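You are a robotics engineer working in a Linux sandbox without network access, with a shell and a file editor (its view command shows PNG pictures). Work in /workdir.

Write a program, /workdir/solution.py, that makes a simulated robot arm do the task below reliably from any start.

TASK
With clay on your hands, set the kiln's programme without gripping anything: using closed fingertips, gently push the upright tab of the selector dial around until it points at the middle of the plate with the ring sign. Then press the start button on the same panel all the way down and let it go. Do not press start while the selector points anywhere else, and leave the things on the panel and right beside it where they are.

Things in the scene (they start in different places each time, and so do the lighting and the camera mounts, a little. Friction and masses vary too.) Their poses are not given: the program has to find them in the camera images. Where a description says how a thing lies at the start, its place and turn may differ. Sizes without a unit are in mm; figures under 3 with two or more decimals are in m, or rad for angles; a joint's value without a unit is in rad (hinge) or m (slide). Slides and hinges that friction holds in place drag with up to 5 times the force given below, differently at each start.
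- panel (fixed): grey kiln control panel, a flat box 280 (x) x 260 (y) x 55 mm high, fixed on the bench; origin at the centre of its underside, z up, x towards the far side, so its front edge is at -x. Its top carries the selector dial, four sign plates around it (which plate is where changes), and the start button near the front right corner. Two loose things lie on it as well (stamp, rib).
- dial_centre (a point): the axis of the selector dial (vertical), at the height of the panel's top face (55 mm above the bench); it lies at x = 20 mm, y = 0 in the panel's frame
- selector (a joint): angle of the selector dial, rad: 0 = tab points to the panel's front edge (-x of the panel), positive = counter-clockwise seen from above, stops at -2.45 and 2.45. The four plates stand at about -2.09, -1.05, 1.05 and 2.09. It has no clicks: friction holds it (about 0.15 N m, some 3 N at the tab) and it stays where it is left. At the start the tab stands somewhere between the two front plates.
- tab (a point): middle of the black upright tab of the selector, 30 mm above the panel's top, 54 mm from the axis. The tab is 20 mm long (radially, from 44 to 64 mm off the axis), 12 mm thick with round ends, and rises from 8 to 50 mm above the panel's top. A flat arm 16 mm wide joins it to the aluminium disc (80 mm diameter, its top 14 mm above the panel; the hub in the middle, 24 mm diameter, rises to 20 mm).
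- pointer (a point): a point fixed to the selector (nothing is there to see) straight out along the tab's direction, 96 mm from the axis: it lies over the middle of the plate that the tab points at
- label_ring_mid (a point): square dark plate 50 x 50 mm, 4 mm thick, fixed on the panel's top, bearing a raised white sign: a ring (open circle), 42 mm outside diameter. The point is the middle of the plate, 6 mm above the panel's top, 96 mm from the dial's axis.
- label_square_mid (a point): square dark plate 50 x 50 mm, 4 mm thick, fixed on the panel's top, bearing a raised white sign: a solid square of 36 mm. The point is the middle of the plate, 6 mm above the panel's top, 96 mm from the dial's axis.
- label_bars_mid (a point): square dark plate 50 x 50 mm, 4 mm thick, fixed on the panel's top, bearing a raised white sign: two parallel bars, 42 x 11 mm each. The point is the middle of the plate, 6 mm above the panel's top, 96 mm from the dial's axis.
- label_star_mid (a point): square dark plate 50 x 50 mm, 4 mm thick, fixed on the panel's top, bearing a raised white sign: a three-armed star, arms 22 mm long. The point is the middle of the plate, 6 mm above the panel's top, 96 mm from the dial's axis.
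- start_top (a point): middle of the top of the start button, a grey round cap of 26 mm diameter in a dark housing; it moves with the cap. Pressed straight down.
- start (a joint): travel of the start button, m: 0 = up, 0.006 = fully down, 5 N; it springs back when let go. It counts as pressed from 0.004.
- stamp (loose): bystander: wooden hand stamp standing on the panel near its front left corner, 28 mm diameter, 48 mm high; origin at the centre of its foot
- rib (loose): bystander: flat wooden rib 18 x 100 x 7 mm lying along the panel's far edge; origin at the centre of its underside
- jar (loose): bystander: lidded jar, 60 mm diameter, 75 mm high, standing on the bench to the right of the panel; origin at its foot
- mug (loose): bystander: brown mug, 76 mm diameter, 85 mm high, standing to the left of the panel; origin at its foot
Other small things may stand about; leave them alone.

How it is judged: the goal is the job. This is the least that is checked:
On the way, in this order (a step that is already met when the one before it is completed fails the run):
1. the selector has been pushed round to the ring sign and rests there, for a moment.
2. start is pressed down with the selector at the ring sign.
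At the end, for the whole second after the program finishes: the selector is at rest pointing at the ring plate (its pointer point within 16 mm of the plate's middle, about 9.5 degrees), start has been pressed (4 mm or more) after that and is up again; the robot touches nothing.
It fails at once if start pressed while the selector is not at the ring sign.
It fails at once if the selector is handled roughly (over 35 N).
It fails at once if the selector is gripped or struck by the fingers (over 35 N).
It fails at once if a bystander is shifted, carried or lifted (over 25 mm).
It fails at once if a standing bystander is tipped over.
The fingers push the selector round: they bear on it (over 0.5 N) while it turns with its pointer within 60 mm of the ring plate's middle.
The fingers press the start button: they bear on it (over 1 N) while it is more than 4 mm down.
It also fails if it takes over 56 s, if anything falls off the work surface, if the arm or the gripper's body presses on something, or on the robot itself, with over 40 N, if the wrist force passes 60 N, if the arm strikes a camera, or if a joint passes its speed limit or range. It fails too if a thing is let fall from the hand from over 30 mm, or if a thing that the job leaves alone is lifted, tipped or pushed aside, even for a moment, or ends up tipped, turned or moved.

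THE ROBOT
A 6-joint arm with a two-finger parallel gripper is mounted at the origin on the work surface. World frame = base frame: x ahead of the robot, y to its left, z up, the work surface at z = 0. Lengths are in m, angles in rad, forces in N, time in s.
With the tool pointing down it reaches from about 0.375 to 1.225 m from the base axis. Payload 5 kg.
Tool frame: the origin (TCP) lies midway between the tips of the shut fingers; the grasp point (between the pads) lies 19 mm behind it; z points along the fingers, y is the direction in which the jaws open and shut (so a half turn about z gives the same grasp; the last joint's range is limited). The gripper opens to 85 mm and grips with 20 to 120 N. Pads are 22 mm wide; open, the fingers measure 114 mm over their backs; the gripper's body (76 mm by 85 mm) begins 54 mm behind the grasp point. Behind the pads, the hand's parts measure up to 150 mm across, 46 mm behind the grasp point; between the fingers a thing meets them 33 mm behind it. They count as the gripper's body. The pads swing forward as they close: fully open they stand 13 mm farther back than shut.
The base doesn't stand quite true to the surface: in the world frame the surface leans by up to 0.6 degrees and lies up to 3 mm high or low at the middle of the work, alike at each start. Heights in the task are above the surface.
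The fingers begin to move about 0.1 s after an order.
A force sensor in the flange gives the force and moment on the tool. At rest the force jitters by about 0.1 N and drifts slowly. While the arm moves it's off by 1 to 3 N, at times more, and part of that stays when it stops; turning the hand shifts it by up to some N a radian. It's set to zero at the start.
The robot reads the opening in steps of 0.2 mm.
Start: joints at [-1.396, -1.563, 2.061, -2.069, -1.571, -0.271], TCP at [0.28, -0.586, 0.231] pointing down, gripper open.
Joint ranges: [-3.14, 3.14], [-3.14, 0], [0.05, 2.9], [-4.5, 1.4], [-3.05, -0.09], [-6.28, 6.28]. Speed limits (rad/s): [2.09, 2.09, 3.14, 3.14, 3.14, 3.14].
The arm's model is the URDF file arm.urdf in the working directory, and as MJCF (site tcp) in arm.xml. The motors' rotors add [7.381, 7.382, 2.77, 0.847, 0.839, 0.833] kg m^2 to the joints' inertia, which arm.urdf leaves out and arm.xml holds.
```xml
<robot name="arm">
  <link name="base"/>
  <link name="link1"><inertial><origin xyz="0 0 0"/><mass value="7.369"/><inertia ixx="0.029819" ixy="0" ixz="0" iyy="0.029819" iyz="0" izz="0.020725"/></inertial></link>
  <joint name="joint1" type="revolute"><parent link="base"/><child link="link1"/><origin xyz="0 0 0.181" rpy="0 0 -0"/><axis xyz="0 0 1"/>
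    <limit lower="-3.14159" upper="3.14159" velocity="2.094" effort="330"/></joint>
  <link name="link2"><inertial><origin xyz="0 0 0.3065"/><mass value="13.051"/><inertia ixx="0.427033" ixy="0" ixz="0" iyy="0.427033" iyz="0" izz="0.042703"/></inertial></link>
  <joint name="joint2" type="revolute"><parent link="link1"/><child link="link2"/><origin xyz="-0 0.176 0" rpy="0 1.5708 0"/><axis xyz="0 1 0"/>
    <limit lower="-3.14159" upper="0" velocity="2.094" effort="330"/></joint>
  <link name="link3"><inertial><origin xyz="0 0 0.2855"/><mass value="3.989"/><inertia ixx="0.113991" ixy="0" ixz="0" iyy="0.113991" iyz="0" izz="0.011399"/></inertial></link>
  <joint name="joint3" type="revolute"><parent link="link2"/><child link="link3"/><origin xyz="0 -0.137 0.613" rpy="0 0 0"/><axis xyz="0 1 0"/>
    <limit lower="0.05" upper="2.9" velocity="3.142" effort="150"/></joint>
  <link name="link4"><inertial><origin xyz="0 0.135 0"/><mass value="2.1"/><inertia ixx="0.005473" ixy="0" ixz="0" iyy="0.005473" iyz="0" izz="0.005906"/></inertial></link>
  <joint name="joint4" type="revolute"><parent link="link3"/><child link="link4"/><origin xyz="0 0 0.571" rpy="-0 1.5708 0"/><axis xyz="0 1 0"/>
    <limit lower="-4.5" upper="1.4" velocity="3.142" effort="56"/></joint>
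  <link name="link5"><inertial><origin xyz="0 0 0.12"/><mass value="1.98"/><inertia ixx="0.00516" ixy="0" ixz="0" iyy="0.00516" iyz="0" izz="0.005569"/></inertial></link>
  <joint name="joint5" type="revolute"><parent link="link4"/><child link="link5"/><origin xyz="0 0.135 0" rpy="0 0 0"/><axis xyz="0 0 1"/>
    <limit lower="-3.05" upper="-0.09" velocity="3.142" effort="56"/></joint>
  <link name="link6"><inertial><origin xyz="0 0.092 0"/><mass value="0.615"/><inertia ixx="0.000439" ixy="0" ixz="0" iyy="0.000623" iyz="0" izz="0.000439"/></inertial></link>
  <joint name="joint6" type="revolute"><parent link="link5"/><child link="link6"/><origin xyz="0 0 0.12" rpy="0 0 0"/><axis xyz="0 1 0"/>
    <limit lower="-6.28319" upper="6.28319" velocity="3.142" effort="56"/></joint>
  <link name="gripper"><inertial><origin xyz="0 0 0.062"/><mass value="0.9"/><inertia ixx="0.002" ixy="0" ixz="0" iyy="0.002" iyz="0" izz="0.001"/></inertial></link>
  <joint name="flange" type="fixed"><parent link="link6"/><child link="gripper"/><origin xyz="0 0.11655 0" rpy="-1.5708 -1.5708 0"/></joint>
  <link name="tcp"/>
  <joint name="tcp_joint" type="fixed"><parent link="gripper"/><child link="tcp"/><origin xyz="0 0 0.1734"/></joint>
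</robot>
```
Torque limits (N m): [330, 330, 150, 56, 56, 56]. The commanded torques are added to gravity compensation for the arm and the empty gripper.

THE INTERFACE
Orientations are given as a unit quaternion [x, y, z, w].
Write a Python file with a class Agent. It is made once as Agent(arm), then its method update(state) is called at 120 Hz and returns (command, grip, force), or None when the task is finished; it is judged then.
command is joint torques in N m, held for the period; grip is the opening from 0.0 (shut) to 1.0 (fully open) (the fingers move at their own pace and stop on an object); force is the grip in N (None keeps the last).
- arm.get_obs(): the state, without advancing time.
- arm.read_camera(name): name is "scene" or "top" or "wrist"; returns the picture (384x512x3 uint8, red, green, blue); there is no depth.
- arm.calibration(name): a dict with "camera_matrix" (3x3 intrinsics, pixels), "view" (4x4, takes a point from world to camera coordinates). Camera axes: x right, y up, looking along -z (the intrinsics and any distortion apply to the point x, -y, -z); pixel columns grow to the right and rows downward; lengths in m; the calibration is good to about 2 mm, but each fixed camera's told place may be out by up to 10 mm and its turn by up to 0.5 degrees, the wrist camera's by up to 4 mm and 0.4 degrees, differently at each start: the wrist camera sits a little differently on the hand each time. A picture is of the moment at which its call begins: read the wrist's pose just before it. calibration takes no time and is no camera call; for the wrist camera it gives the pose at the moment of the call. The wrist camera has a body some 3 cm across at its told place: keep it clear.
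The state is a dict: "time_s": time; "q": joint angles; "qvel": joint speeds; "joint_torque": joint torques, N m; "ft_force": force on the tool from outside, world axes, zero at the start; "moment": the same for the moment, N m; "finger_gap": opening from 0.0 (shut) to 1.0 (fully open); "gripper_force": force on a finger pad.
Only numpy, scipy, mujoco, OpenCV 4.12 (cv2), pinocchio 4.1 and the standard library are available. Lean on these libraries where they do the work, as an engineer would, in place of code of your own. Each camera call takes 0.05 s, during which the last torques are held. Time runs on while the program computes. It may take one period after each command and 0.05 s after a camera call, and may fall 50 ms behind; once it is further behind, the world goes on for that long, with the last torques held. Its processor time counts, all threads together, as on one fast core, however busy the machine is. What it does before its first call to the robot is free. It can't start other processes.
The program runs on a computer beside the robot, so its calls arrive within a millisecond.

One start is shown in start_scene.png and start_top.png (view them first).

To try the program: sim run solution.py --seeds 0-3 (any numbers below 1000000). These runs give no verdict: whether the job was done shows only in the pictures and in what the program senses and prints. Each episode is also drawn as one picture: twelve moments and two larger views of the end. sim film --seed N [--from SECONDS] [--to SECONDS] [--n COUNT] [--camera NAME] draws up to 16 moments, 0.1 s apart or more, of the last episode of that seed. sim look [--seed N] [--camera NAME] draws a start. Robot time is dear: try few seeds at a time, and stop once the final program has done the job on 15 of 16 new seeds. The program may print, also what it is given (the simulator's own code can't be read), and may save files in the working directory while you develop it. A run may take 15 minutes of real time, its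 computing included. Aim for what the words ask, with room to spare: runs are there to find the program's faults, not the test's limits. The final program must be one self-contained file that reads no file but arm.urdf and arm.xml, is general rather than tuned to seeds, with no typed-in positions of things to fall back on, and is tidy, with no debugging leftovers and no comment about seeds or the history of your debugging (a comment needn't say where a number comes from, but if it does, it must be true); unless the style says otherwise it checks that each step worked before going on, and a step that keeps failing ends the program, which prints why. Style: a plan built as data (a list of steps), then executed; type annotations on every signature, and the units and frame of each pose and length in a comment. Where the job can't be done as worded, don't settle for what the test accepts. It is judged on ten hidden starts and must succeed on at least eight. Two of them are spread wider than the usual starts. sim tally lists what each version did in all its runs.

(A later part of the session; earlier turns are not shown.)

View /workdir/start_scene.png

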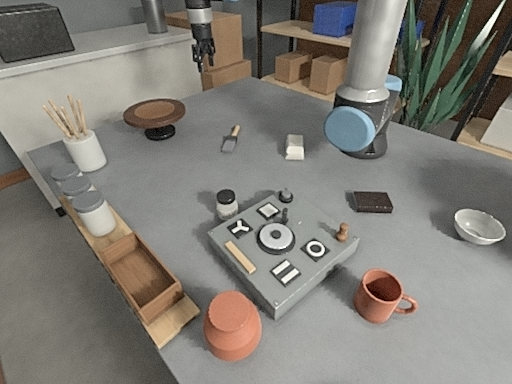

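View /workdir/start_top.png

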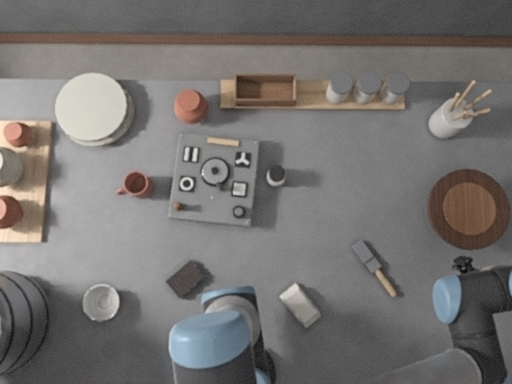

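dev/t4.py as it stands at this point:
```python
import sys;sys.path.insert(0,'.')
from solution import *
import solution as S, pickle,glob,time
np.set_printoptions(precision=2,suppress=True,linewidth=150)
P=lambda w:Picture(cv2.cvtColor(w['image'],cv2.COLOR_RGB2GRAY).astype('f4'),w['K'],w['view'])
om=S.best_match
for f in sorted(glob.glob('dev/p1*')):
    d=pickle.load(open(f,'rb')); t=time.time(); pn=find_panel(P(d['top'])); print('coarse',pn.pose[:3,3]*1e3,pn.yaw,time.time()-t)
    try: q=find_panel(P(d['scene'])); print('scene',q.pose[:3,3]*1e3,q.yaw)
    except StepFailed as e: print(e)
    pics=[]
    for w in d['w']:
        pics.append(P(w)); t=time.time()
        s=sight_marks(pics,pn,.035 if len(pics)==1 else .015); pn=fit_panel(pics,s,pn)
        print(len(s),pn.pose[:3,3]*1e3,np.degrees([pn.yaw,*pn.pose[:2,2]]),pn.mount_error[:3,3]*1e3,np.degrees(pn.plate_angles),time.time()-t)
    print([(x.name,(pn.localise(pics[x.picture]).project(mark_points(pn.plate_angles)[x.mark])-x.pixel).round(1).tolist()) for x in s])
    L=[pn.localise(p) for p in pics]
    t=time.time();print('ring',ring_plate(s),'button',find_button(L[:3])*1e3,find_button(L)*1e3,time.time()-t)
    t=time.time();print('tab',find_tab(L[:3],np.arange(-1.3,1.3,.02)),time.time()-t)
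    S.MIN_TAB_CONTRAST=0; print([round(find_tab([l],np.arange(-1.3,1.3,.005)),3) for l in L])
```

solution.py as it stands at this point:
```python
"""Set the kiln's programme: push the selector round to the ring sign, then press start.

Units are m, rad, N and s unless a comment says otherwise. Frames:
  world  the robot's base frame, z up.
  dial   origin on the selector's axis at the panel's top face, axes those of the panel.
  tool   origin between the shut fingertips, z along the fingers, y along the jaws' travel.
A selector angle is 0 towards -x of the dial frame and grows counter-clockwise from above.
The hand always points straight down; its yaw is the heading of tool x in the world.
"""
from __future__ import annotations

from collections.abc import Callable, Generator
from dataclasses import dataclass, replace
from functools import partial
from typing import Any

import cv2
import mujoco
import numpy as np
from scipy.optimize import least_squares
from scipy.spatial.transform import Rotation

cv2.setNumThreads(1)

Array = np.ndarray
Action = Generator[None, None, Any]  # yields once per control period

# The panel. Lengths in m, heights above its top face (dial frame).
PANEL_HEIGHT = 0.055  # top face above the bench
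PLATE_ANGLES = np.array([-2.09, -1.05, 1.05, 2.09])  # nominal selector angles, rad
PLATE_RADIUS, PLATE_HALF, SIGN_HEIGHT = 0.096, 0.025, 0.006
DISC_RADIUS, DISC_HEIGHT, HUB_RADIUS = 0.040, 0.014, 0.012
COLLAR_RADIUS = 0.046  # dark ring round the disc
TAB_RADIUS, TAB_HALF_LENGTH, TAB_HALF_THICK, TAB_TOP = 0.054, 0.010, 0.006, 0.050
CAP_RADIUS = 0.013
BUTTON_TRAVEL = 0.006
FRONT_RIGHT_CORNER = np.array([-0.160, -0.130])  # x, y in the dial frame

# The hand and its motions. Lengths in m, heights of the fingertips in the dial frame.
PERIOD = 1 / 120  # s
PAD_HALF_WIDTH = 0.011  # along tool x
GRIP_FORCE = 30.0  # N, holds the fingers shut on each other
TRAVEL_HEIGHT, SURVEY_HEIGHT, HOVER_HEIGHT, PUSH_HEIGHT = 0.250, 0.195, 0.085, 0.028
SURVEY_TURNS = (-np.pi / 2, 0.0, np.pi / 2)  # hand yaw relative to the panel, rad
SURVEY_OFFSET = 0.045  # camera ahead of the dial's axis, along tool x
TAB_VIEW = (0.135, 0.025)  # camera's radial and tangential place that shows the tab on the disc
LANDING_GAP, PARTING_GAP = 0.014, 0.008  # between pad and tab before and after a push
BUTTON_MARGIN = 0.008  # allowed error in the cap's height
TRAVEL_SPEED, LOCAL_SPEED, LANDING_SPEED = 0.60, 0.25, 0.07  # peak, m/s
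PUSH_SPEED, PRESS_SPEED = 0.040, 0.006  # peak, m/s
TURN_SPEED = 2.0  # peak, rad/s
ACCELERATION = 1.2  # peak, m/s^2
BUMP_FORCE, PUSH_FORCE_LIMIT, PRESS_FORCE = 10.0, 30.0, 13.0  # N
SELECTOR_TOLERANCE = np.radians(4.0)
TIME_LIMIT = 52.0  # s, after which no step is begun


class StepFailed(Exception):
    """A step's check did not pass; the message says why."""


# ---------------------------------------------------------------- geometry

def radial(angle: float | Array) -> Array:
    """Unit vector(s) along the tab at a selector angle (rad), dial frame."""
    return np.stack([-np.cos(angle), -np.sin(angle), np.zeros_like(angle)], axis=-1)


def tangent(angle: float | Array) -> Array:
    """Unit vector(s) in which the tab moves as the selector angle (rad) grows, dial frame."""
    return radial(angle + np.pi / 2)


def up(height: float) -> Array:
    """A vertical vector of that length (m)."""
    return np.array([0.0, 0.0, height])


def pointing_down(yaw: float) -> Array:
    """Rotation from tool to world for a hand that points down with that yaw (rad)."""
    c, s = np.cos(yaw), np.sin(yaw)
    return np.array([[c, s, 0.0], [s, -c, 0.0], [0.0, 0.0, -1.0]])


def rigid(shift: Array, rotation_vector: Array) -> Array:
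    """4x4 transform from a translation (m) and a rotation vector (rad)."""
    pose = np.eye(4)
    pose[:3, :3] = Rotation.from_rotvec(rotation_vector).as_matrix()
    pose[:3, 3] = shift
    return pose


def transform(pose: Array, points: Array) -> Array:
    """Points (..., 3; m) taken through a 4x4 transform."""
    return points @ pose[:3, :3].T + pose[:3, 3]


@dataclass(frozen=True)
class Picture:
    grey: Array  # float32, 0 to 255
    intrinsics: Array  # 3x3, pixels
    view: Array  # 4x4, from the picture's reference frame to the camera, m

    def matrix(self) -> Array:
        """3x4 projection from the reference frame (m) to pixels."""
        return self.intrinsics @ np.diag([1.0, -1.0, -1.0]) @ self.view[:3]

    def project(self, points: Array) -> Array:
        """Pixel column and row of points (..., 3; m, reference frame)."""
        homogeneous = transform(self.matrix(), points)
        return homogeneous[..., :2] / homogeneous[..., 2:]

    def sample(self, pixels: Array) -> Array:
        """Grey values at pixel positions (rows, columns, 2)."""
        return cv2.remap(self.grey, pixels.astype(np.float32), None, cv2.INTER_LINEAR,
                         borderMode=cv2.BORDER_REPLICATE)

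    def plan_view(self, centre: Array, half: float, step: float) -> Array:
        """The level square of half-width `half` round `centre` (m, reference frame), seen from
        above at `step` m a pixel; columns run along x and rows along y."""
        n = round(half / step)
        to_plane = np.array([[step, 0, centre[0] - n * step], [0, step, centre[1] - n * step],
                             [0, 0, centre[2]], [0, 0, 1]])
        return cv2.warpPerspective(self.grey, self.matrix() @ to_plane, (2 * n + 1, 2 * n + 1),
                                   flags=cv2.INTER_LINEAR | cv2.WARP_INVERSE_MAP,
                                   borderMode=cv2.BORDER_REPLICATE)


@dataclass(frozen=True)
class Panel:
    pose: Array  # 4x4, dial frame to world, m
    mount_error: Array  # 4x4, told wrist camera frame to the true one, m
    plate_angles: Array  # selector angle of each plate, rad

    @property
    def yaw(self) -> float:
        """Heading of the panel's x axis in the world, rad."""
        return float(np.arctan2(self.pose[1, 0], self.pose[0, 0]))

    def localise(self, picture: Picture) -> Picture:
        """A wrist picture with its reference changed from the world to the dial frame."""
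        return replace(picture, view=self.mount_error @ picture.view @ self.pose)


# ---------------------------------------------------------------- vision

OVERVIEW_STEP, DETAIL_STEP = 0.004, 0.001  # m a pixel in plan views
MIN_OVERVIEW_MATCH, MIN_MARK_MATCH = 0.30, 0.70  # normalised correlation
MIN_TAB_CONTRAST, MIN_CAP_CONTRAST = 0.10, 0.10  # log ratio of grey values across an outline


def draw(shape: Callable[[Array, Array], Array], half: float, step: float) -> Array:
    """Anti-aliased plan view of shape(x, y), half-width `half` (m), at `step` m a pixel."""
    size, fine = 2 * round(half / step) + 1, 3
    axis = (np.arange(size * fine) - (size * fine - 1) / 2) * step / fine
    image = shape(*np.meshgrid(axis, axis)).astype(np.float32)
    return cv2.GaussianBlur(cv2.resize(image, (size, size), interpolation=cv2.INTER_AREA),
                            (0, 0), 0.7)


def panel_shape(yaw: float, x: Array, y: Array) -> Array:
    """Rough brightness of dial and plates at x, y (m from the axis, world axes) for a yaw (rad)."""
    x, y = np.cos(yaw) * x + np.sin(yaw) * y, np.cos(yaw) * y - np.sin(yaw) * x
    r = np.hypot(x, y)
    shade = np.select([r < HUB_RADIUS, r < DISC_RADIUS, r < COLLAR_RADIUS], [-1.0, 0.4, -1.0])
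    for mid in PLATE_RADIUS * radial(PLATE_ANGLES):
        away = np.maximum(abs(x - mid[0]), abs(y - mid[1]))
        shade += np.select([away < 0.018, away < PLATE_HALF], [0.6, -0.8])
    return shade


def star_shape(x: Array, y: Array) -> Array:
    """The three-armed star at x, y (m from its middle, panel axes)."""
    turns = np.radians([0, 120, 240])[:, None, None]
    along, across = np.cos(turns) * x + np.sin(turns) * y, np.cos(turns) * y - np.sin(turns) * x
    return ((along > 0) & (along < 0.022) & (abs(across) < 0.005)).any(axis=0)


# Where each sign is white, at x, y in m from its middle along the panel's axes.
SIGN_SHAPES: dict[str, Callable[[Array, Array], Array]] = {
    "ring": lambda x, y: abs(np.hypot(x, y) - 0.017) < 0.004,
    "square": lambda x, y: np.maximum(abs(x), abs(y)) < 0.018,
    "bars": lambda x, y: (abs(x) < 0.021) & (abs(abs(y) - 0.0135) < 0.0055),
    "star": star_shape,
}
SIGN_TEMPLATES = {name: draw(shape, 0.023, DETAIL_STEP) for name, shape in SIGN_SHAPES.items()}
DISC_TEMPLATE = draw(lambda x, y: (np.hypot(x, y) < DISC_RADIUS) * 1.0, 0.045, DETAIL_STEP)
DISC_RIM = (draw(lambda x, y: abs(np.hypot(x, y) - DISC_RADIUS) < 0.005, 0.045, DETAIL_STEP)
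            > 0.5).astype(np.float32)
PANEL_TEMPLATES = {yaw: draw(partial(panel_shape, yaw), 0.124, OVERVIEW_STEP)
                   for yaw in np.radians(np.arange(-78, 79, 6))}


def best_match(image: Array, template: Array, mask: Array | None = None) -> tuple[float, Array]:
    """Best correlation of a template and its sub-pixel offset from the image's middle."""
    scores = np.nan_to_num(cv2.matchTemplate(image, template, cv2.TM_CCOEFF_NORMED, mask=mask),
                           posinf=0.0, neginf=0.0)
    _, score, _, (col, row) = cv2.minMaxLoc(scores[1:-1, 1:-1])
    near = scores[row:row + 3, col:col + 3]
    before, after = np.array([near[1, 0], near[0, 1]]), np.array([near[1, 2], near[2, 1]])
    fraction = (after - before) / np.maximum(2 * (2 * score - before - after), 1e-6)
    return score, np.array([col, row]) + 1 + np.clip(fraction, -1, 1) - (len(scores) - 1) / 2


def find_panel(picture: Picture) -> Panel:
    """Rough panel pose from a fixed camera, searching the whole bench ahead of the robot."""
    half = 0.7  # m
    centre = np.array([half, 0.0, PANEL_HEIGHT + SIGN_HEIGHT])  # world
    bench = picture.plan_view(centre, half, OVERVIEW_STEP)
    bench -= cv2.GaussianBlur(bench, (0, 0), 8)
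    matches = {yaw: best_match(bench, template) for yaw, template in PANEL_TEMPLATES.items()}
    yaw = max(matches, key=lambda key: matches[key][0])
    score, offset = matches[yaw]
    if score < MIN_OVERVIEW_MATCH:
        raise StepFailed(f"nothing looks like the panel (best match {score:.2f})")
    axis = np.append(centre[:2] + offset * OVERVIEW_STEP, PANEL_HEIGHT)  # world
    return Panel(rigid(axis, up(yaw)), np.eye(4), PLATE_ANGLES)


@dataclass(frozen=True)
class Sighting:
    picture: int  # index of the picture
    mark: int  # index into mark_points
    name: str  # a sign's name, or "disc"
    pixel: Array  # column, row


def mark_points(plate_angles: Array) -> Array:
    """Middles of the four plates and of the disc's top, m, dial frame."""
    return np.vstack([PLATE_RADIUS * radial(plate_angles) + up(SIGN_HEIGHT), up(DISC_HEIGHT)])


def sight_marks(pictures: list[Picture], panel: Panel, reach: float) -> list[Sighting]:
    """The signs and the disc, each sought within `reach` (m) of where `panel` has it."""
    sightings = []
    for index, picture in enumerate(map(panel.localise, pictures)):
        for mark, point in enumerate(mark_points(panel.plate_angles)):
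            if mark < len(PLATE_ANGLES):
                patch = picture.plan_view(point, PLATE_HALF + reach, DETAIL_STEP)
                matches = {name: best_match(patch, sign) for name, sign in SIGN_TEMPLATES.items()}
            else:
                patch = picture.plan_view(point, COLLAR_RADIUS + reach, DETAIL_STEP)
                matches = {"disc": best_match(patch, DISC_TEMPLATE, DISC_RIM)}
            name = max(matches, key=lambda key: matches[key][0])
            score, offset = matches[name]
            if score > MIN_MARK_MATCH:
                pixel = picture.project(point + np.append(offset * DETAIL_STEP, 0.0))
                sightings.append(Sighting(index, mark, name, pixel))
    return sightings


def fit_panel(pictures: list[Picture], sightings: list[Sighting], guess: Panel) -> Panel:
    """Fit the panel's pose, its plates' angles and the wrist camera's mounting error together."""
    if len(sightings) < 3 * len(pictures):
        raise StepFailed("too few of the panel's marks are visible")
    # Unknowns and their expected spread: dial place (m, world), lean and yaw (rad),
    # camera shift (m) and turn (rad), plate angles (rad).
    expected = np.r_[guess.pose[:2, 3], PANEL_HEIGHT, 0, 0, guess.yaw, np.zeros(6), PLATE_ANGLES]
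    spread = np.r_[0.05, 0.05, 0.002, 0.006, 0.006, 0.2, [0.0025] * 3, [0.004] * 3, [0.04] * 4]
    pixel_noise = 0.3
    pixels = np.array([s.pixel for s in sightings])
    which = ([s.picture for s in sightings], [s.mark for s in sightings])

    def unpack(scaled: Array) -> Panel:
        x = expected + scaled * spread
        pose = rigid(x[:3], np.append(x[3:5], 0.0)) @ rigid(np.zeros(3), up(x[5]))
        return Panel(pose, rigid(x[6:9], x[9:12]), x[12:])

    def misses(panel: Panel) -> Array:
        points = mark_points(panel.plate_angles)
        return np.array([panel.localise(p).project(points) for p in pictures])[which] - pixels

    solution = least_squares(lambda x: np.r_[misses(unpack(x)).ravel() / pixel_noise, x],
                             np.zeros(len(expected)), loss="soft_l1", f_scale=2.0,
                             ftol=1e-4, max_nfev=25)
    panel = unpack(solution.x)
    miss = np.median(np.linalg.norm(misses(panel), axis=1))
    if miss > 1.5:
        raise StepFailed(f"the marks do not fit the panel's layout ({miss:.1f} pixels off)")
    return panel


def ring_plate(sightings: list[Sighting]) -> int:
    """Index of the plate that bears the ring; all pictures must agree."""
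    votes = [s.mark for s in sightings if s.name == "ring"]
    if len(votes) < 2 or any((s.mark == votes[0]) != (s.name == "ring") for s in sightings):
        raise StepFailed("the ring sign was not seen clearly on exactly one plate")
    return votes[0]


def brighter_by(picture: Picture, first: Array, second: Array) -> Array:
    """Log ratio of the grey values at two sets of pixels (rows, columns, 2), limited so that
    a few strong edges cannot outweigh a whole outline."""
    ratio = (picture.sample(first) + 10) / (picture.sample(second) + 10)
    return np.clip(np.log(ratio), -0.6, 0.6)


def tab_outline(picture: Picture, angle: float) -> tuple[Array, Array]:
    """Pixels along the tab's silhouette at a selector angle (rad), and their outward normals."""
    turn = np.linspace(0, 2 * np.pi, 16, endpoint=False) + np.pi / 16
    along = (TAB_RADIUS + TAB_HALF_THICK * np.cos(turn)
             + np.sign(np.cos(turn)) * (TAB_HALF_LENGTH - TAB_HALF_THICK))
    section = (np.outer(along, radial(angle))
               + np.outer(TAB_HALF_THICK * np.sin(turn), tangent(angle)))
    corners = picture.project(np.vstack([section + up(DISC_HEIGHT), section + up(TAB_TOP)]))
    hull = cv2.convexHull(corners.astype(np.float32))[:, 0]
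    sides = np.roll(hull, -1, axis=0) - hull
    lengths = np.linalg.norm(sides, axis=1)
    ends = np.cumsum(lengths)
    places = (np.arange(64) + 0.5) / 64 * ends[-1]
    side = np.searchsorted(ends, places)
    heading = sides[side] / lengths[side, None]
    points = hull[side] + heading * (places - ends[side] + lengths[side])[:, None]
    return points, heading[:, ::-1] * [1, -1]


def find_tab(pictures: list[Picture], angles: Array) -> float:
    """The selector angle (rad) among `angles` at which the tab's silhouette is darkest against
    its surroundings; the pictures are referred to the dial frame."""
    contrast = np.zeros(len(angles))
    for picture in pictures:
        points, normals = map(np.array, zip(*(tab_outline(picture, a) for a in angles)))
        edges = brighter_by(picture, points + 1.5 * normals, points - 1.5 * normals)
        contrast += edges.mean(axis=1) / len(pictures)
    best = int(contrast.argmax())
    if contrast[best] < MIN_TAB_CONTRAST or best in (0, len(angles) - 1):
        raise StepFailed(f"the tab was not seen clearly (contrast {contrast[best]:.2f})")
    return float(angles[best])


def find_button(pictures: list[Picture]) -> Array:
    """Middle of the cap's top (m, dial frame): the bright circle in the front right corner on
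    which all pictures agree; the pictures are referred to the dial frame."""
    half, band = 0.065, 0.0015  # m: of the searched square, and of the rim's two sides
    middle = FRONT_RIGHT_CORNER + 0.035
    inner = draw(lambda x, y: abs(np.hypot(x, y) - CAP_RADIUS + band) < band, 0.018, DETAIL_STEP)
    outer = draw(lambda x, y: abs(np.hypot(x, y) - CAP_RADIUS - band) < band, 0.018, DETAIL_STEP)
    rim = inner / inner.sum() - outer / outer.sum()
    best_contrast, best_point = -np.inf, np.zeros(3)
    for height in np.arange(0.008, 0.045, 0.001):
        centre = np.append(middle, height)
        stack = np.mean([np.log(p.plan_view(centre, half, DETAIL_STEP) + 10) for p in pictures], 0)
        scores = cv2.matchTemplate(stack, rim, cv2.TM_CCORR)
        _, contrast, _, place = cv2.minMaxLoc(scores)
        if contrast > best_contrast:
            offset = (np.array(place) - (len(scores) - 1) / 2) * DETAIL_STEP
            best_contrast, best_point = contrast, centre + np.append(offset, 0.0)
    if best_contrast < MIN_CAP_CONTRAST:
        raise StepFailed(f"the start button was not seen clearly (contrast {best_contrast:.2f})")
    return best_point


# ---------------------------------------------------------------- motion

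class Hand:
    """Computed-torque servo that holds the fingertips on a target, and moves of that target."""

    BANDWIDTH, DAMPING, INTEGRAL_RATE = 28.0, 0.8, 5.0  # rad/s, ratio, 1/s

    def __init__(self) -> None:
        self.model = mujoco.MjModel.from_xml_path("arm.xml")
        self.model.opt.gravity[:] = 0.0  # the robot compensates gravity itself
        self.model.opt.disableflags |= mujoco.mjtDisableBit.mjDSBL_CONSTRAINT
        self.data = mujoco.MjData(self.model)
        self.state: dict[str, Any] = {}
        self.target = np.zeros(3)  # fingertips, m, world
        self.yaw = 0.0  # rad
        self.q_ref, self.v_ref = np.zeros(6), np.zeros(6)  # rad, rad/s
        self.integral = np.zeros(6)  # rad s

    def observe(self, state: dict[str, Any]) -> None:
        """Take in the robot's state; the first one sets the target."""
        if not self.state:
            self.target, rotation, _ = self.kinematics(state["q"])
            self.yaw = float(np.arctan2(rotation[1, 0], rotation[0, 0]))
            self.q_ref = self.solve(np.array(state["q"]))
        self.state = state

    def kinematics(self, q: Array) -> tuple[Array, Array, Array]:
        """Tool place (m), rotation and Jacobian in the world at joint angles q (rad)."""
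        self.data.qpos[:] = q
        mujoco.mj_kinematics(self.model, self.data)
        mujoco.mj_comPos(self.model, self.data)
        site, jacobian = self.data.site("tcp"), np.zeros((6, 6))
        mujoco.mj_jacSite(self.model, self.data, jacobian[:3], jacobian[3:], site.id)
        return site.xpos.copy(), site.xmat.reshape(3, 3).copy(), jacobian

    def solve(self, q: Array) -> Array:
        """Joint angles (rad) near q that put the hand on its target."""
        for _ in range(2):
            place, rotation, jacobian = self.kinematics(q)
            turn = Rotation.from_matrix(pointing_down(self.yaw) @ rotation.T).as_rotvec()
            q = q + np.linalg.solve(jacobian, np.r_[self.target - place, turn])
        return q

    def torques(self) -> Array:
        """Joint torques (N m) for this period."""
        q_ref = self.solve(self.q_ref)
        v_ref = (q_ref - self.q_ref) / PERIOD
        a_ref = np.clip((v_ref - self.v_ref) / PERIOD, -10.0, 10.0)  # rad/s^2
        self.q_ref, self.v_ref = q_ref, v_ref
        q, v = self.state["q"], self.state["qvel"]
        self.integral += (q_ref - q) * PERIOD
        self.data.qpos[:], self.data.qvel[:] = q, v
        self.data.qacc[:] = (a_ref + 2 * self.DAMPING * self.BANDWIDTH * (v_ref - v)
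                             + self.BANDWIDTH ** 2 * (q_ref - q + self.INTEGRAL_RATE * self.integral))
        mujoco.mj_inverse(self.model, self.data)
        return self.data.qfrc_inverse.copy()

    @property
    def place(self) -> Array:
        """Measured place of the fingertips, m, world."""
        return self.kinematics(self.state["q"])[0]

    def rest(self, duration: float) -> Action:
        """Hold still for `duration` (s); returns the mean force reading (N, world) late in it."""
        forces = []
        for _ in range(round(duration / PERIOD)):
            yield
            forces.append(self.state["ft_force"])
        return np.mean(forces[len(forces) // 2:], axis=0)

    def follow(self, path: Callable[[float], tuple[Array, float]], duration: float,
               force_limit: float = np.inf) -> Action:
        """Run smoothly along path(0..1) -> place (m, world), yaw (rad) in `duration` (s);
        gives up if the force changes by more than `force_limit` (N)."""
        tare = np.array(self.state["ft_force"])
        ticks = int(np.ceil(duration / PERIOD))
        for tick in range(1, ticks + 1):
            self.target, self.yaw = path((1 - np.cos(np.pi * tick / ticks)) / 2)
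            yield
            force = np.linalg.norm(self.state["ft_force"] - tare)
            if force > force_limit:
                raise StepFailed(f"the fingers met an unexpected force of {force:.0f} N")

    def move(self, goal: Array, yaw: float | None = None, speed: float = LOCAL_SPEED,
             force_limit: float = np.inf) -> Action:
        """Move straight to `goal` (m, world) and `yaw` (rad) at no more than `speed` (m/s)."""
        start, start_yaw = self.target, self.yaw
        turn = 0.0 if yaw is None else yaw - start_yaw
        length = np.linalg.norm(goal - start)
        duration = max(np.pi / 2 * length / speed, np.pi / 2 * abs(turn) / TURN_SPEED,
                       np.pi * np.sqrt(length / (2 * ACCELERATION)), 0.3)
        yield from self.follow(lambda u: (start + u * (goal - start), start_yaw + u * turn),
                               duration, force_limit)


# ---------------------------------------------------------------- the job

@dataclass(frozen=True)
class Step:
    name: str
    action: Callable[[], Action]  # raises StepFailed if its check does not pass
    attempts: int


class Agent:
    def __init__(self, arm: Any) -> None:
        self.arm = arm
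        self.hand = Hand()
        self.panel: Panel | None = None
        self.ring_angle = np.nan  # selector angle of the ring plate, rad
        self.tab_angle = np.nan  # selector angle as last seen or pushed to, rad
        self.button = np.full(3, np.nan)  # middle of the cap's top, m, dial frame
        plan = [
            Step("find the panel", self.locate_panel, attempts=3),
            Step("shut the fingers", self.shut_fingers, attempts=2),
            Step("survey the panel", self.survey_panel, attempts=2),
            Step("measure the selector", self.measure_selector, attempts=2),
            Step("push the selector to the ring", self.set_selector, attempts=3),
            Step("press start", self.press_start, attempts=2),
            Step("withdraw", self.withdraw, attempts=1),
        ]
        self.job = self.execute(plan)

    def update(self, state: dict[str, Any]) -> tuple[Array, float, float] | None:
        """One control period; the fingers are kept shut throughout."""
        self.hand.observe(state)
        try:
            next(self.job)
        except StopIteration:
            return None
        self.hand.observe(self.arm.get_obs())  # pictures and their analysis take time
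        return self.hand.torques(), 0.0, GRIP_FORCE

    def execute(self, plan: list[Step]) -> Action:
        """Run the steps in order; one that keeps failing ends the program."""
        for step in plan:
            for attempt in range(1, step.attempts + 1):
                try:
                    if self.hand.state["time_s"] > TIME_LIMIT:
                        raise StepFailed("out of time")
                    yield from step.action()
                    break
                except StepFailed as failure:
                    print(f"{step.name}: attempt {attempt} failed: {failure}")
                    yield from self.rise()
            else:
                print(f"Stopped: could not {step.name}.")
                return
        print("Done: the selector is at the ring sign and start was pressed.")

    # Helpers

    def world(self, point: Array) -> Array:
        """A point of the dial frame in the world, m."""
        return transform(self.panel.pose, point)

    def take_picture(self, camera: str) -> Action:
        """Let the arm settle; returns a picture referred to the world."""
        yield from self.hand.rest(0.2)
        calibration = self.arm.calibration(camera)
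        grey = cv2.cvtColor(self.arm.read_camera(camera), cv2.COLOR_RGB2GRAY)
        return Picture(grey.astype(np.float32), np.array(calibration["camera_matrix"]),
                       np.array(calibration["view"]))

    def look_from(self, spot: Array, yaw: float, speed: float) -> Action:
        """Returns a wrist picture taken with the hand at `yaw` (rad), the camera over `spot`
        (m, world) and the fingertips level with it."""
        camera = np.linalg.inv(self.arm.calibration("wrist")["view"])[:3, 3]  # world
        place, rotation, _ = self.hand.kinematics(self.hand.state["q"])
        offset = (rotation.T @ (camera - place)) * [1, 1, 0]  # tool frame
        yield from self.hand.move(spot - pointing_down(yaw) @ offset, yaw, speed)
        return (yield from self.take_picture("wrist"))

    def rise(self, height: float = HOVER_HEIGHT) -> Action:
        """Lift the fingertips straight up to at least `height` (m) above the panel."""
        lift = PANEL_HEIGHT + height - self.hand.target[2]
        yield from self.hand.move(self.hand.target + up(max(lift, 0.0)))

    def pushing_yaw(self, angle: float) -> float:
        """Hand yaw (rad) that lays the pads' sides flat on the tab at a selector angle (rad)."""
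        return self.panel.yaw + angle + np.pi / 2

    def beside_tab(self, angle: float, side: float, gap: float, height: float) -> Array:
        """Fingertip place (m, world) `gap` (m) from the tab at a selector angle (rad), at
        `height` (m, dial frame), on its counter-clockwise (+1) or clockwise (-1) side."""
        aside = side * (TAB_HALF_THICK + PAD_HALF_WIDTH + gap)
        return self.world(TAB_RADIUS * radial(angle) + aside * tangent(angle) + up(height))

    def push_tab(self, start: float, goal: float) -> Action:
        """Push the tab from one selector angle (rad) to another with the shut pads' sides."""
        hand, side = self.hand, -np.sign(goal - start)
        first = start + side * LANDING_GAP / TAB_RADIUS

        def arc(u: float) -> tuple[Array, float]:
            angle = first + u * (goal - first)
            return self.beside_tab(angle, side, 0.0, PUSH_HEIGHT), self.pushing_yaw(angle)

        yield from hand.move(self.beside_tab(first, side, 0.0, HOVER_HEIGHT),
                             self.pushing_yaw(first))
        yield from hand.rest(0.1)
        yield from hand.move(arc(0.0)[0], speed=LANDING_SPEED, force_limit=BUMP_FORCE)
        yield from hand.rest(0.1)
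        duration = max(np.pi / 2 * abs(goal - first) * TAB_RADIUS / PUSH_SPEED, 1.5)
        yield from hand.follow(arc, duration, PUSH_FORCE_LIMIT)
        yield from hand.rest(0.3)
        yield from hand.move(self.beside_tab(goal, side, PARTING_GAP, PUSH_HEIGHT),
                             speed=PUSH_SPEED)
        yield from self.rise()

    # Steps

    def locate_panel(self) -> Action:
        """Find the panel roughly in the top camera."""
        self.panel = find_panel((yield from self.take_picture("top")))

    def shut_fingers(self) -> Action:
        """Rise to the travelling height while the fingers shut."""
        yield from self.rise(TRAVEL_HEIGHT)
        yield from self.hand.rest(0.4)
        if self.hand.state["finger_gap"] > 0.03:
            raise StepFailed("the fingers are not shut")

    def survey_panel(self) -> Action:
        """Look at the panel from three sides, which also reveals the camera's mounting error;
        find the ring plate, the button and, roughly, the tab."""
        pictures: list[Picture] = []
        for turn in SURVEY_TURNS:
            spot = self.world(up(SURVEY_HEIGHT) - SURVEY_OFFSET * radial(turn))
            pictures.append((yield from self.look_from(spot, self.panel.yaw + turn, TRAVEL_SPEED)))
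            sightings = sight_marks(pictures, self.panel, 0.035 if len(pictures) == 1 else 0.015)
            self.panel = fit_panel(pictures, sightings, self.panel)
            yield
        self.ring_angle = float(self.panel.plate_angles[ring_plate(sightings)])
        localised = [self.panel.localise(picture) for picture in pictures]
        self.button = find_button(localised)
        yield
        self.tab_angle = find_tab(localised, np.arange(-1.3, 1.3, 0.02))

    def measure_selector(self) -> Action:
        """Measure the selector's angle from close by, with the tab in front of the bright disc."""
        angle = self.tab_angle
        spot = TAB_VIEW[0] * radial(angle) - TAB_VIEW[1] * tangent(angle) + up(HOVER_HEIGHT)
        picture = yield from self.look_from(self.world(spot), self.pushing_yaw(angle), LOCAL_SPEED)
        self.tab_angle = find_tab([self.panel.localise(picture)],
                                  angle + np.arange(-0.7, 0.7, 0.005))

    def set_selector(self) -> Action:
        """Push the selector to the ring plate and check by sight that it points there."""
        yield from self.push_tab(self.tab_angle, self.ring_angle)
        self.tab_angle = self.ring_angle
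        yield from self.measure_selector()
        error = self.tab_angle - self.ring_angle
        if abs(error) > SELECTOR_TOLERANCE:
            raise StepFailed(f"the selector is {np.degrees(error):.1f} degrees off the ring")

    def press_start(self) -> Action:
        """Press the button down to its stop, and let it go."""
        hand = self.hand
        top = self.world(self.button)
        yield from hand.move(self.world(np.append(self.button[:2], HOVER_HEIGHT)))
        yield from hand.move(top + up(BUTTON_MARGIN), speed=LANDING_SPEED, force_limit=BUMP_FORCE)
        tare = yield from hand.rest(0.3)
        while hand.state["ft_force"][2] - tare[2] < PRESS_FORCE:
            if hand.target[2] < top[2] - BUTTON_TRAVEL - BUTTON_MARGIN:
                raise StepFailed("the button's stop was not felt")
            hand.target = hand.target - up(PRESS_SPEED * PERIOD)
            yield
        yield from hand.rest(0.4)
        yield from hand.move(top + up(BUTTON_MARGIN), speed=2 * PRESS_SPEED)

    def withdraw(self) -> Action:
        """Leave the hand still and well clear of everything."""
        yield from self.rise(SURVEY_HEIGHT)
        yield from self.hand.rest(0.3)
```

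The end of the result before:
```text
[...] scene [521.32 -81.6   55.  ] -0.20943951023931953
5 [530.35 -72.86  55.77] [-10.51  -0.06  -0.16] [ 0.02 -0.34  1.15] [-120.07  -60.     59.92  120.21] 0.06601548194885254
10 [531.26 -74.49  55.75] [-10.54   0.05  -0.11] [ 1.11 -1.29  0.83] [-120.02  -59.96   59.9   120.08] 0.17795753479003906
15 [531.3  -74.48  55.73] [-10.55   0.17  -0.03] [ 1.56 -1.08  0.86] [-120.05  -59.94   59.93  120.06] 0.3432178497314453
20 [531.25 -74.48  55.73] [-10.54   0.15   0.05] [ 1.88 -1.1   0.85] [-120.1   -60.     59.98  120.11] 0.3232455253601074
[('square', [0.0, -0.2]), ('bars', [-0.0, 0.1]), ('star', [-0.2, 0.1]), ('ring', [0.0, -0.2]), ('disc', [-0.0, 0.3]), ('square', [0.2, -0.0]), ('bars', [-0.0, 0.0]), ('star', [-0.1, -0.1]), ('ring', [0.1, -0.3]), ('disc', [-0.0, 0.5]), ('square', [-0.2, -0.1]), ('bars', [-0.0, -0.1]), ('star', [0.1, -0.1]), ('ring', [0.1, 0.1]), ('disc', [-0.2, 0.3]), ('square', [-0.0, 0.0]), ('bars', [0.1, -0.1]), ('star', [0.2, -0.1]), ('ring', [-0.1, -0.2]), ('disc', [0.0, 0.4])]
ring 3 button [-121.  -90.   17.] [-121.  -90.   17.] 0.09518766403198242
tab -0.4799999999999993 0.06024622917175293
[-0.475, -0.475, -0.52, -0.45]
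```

```bash
cd /workdir; sed -i 's/pose\[:3, :3\] = Rotation.from_rotvec(rotation_vector).as_matrix()/pose[:3, :3] = cv2.Rodrigues(rotation_vector)[0]/' solution.py
python3 dev/t4.py | grep -E '^(5|1.|20) '
cat > dev/tail.py <<'E'

import pickle,time as _t
_A=Agent
class _Arm:
    def __init__(s,a): s.a=a; s.shots=[]
    def get_obs(s): return s.a.get_obs()
    def calibration(s,n): return s.a.calibration(n)
    def read_camera(s,n):
        c=s.a.calibration(n); im=s.a.read_camera(n); s.shots.append(dict(image=im,K=c['camera_matrix'],view=c['view'])); return im
class Agent(_A):
    def __init__(s,arm):
        super().__init__(_Arm(arm)); s.log=[]; s.ms=[]
    def survey_panel(s):
        yield from super().survey_panel()
        print('survey t=%.1f'%s.hand.state['time_s'],(s.panel.pose[:3,3]*1e3).round(1),'yaw %.1f ring %.1f tab %.1f'%tuple(np.degrees([s.panel.yaw,s.ring_angle,s.tab_angle])),(s.button*1e3).round(1))
    def measure_selector(s):
        s.ms.append((len(s.arm.shots),s.tab_angle))
        yield from super().measure_selector()
        print('measure t=%.1f tab %.1f'%(s.hand.state['time_s'],np.degrees(s.tab_angle)))
    def update(s,st):
        r=super().update(st); h=s.hand
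        s.log.append(np.r_[h.state['time_s'],h.place,h.target,h.yaw,h.state['ft_force'],h.state['q'],h.state['finger_gap']])
        if r is None:
            n='dev/r_%s_%04d_%04d.pkl'%(TAG,s.panel.pose[0,3]*1e3,s.panel.pose[1,3]*1e3+500); print(n)
            pickle.dump(dict(shots=s.arm.shots,log=np.array(s.log),panel=vars(s.panel),ms=s.ms,ring=s.ring_angle,button=s.button),open(n,'wb'))
        return r
E
(cat solution.py dev/tail.py; echo "TAG='a'") > dev/logged.py; sim run dev/logged.py --seeds 0-3
```

```text
5 [611.61   8.77  55.21] [-16.87   0.02  -0.16] [ 0.03 -0.09  0.32] [-119.99  -60.14   59.93  120.24] 0.07964420318603516
10 [612.92   6.24  55.18] [-16.91   0.04  -0.01] [ 1.33 -1.69 -0.19] [-119.88  -60.03   59.86  120.05] 0.19640278816223145
15 [612.9    6.28  55.15] [-16.92   0.04   0.09] [ 1.3  -1.43 -0.16] [-119.94  -59.99   59.88  120.05] 0.3069319725036621
20 [612.84   6.31  55.14] [-16.91  -0.03   0.19] [ 1.48 -1.3  -0.15] [-120.01  -60.03   59.95  120.09] 0.34815502166748047
5 [531.3  197.22  54.86] [15.75 -0.08 -0.12] [-0.02  0.1  -0.19] [-120.04  -60.08   59.96  120.07] 0.07873654365539551
10 [529.96 195.59  54.88] [15.69 -0.11  0.06] [-1.8  -0.99 -0.48] [-119.98  -59.98   60.02  119.94] 0.19409966468811035
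14 [529.92 195.63  54.87] [15.68 -0.22  0.19] [-1.89 -0.48 -0.36] [-120.03  -59.94   60.05  119.91] 0.2916123867034912
19 [529.92 195.66  54.87] [15.68 -0.28  0.28] [-1.56 -0.42 -0.33] [-120.07  -59.94   60.09  119.92] 0.3825547695159912
5 [530.35 -72.86  55.77] [-10.51  -0.06  -0.16] [ 0.02 -0.34  1.15] [-120.07  -60.     59.92  120.21] 0.0960378646850586
10 [531.26 -74.49  55.75] [-10.54   0.05  -0.11] [ 1.11 -1.29  0.83] [-120.02  -59.96   59.9   120.08] 0.21020770072937012
15 [531.3  -74.48  55.73] [-10.55   0.17  -0.03] [ 1.56 -1.08  0.86] [-120.05  -59.94   59.93  120.06] 0.2984309196472168
20 [531.25 -74.48  55.73] [-10.54   0.15   0.05] [ 1.88 -1.1   0.85] [-120.1   -60.     59.98  120.11] 0.3595547676086426
seed 0: ran (26.93 s, 0.23 s of it while the program computed)
  peaks (forces smoothed over 0.04 s; joint_speed as a share of its limit): {'wrist_N': 14.79, 'joint_speed': 0.66}
  printed:
    survey t=6.3 [531.3 -74.5  55.7] yaw -10.6 ring 120.0 tab -27.5 [-121.  -90.   17.]
    measure t=7.7 tab -26.9
    measure t=18.0 tab 120.6
    Done: the selector is at the ring sign and start was pressed.
    dev/r_a_0531_0425.pkl
seed 1: ran (14.85 s, 0.52 s of it while the program computed)
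  peaks (forces smoothed over 0.04 s; joint_speed as a share of its limit): {'wrist_N': 3.09, 'joint_speed': 0.67}
  printed:
    survey the panel: attempt 1 failed: the tab was not seen clearly (contrast 0.04)
    survey the panel: attempt 2 failed: the tab was not seen clearly (contrast 0.04)
    Stopped: could not survey the panel.
    dev/r_a_0529_0695.pkl
seed 2: ran (22.24 s, 0.21 s of it while the program computed)
  peaks (forces smoothed over 0.04 s; joint_speed as a share of its limit): {'wrist_N': 14.31, 'joint_speed': 0.66}
  printed:
    survey t=6.6 [613.    6.3  55.1] yaw -16.9 ring -60.0 tab -26.4 [-121.  -90.   17.]
    measure t=8.0 tab -28.4
    measure t=13.8 tab -61.4
    Done: the selector is at the ring sign and start was pressed.
    dev/r_a_0612_0506.pkl
seed 3: ran (25.2 s, 0.23 s of it while the program computed)
  peaks (forces smoothed over 0.04 s; joint_speed as a share of its limit): {'wrist_N': 14.05, 'joint_speed': 0.66}
  printed:
    survey t=6.5 [529.8  22.3  55.7] yaw 2.9 ring 120.1 tab 25.2 [-121.  -90.   17.]
    measure t=7.8 tab 25.8
    measure t=16.1 tab 119.2
    Done: the selector is at the ring sign and start was pressed.
    dev/r_a_0529_0522.pkl
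seed 0 drawn, picture: /workdir/pics/film_8_0.png
seed 1 drawn, picture: /workdir/pics/film_8_1.png
seed 2 drawn, picture: /workdir/pics/film_8_2.png
seed 3 drawn, picture: /workdir/pics/film_8_3.png
4 run
```

```bash
cd /workdir; cat > dev/t5.py <<'E'
import sys;sys.path.insert(0,'.')
from solution import *
import pickle,glob
def plot(xs,ys,W=600,H=300,yl=None):
    im=np.full((H,W,3),255,'u1'); x0,x1=xs.min(),xs.max()
    y0,y1=yl or (min(y.min() for y in ys),max(y.max() for y in ys))
    for v in np.arange(np.ceil(y0/5)*5,y1,5): cv2.line(im,(0,int(H-(v-y0)/(y1-y0)*H)),(W,int(H-(v-y0)/(y1-y0)*H)),(200,200,200)); cv2.putText(im,'%d'%v,(0,int(H-(v-y0)/(y1-y0)*H)),0,.4,0)
    for v in np.arange(np.ceil(x0/2)*2,x1,2): X=int((v-x0)/(x1-x0)*W); cv2.line(im,(X,0),(X,H),(220,220,220)); cv2.putText(im,'%d'%v,(X,H-3),0,.4,0)
    for y,c in zip(ys,[(0,0,255),(0,160,0),(255,0,0),(0,0,0)]): cv2.polylines(im,[np.c_[(xs-x0)/(x1-x0)*W,H-(y-y0)/(y1-y0)*H].astype('i4')],False,c)
    return im
rows=[]
for f in sorted(glob.glob(sys.argv[1]))[:6]:
    d=pickle.load(open(f,'rb')); L=d['log']
    if not d['ms']: continue
    pn=Panel(**d['panel']); p=transform(np.linalg.inv(pn.pose),L[:,1:4])
    k=(np.linalg.norm(p[:,:2]-d['button'][:2],axis=1)<.003)&(p[:,2]<.027)
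    print(f,'max err mm',np.linalg.norm(L[:,1:4]-L[:,4:7],axis=1).max()*1e3,'min z',p[k,2].min()*1e3)
    a=plot(L[:,0],[*L[:,8:11].T,np.linalg.norm(L[:,1:4]-L[:,4:7],axis=1)*1e4],yl=(-22,22)); b=plot(p[k,2]*1e3,[L[k,10]],W=500,yl=(-3,18))
    rows.append(np.hstack([a,b]+[cv2.resize(d['shots'][i]['image'][...,::-1],(400,300)) for i,_ in d['ms'][:2]]))
cv2.imwrite('m.png',np.vstack(rows))
E
python3 dev/t5.py 'dev/r_a*'
```

View /workdir/m.png

View /workdir/pics/film_8_0.png

```text
dev/r_a_0529_0522.pkl max err mm 2.1063508302046157 min z 15.671131772464971
dev/r_a_0531_0425.pkl max err mm 1.7852545083564164 min z 16.107637207103952
dev/r_a_0612_0506.pkl max err mm 1.8897703753106039 min z 16.538836748052226
```

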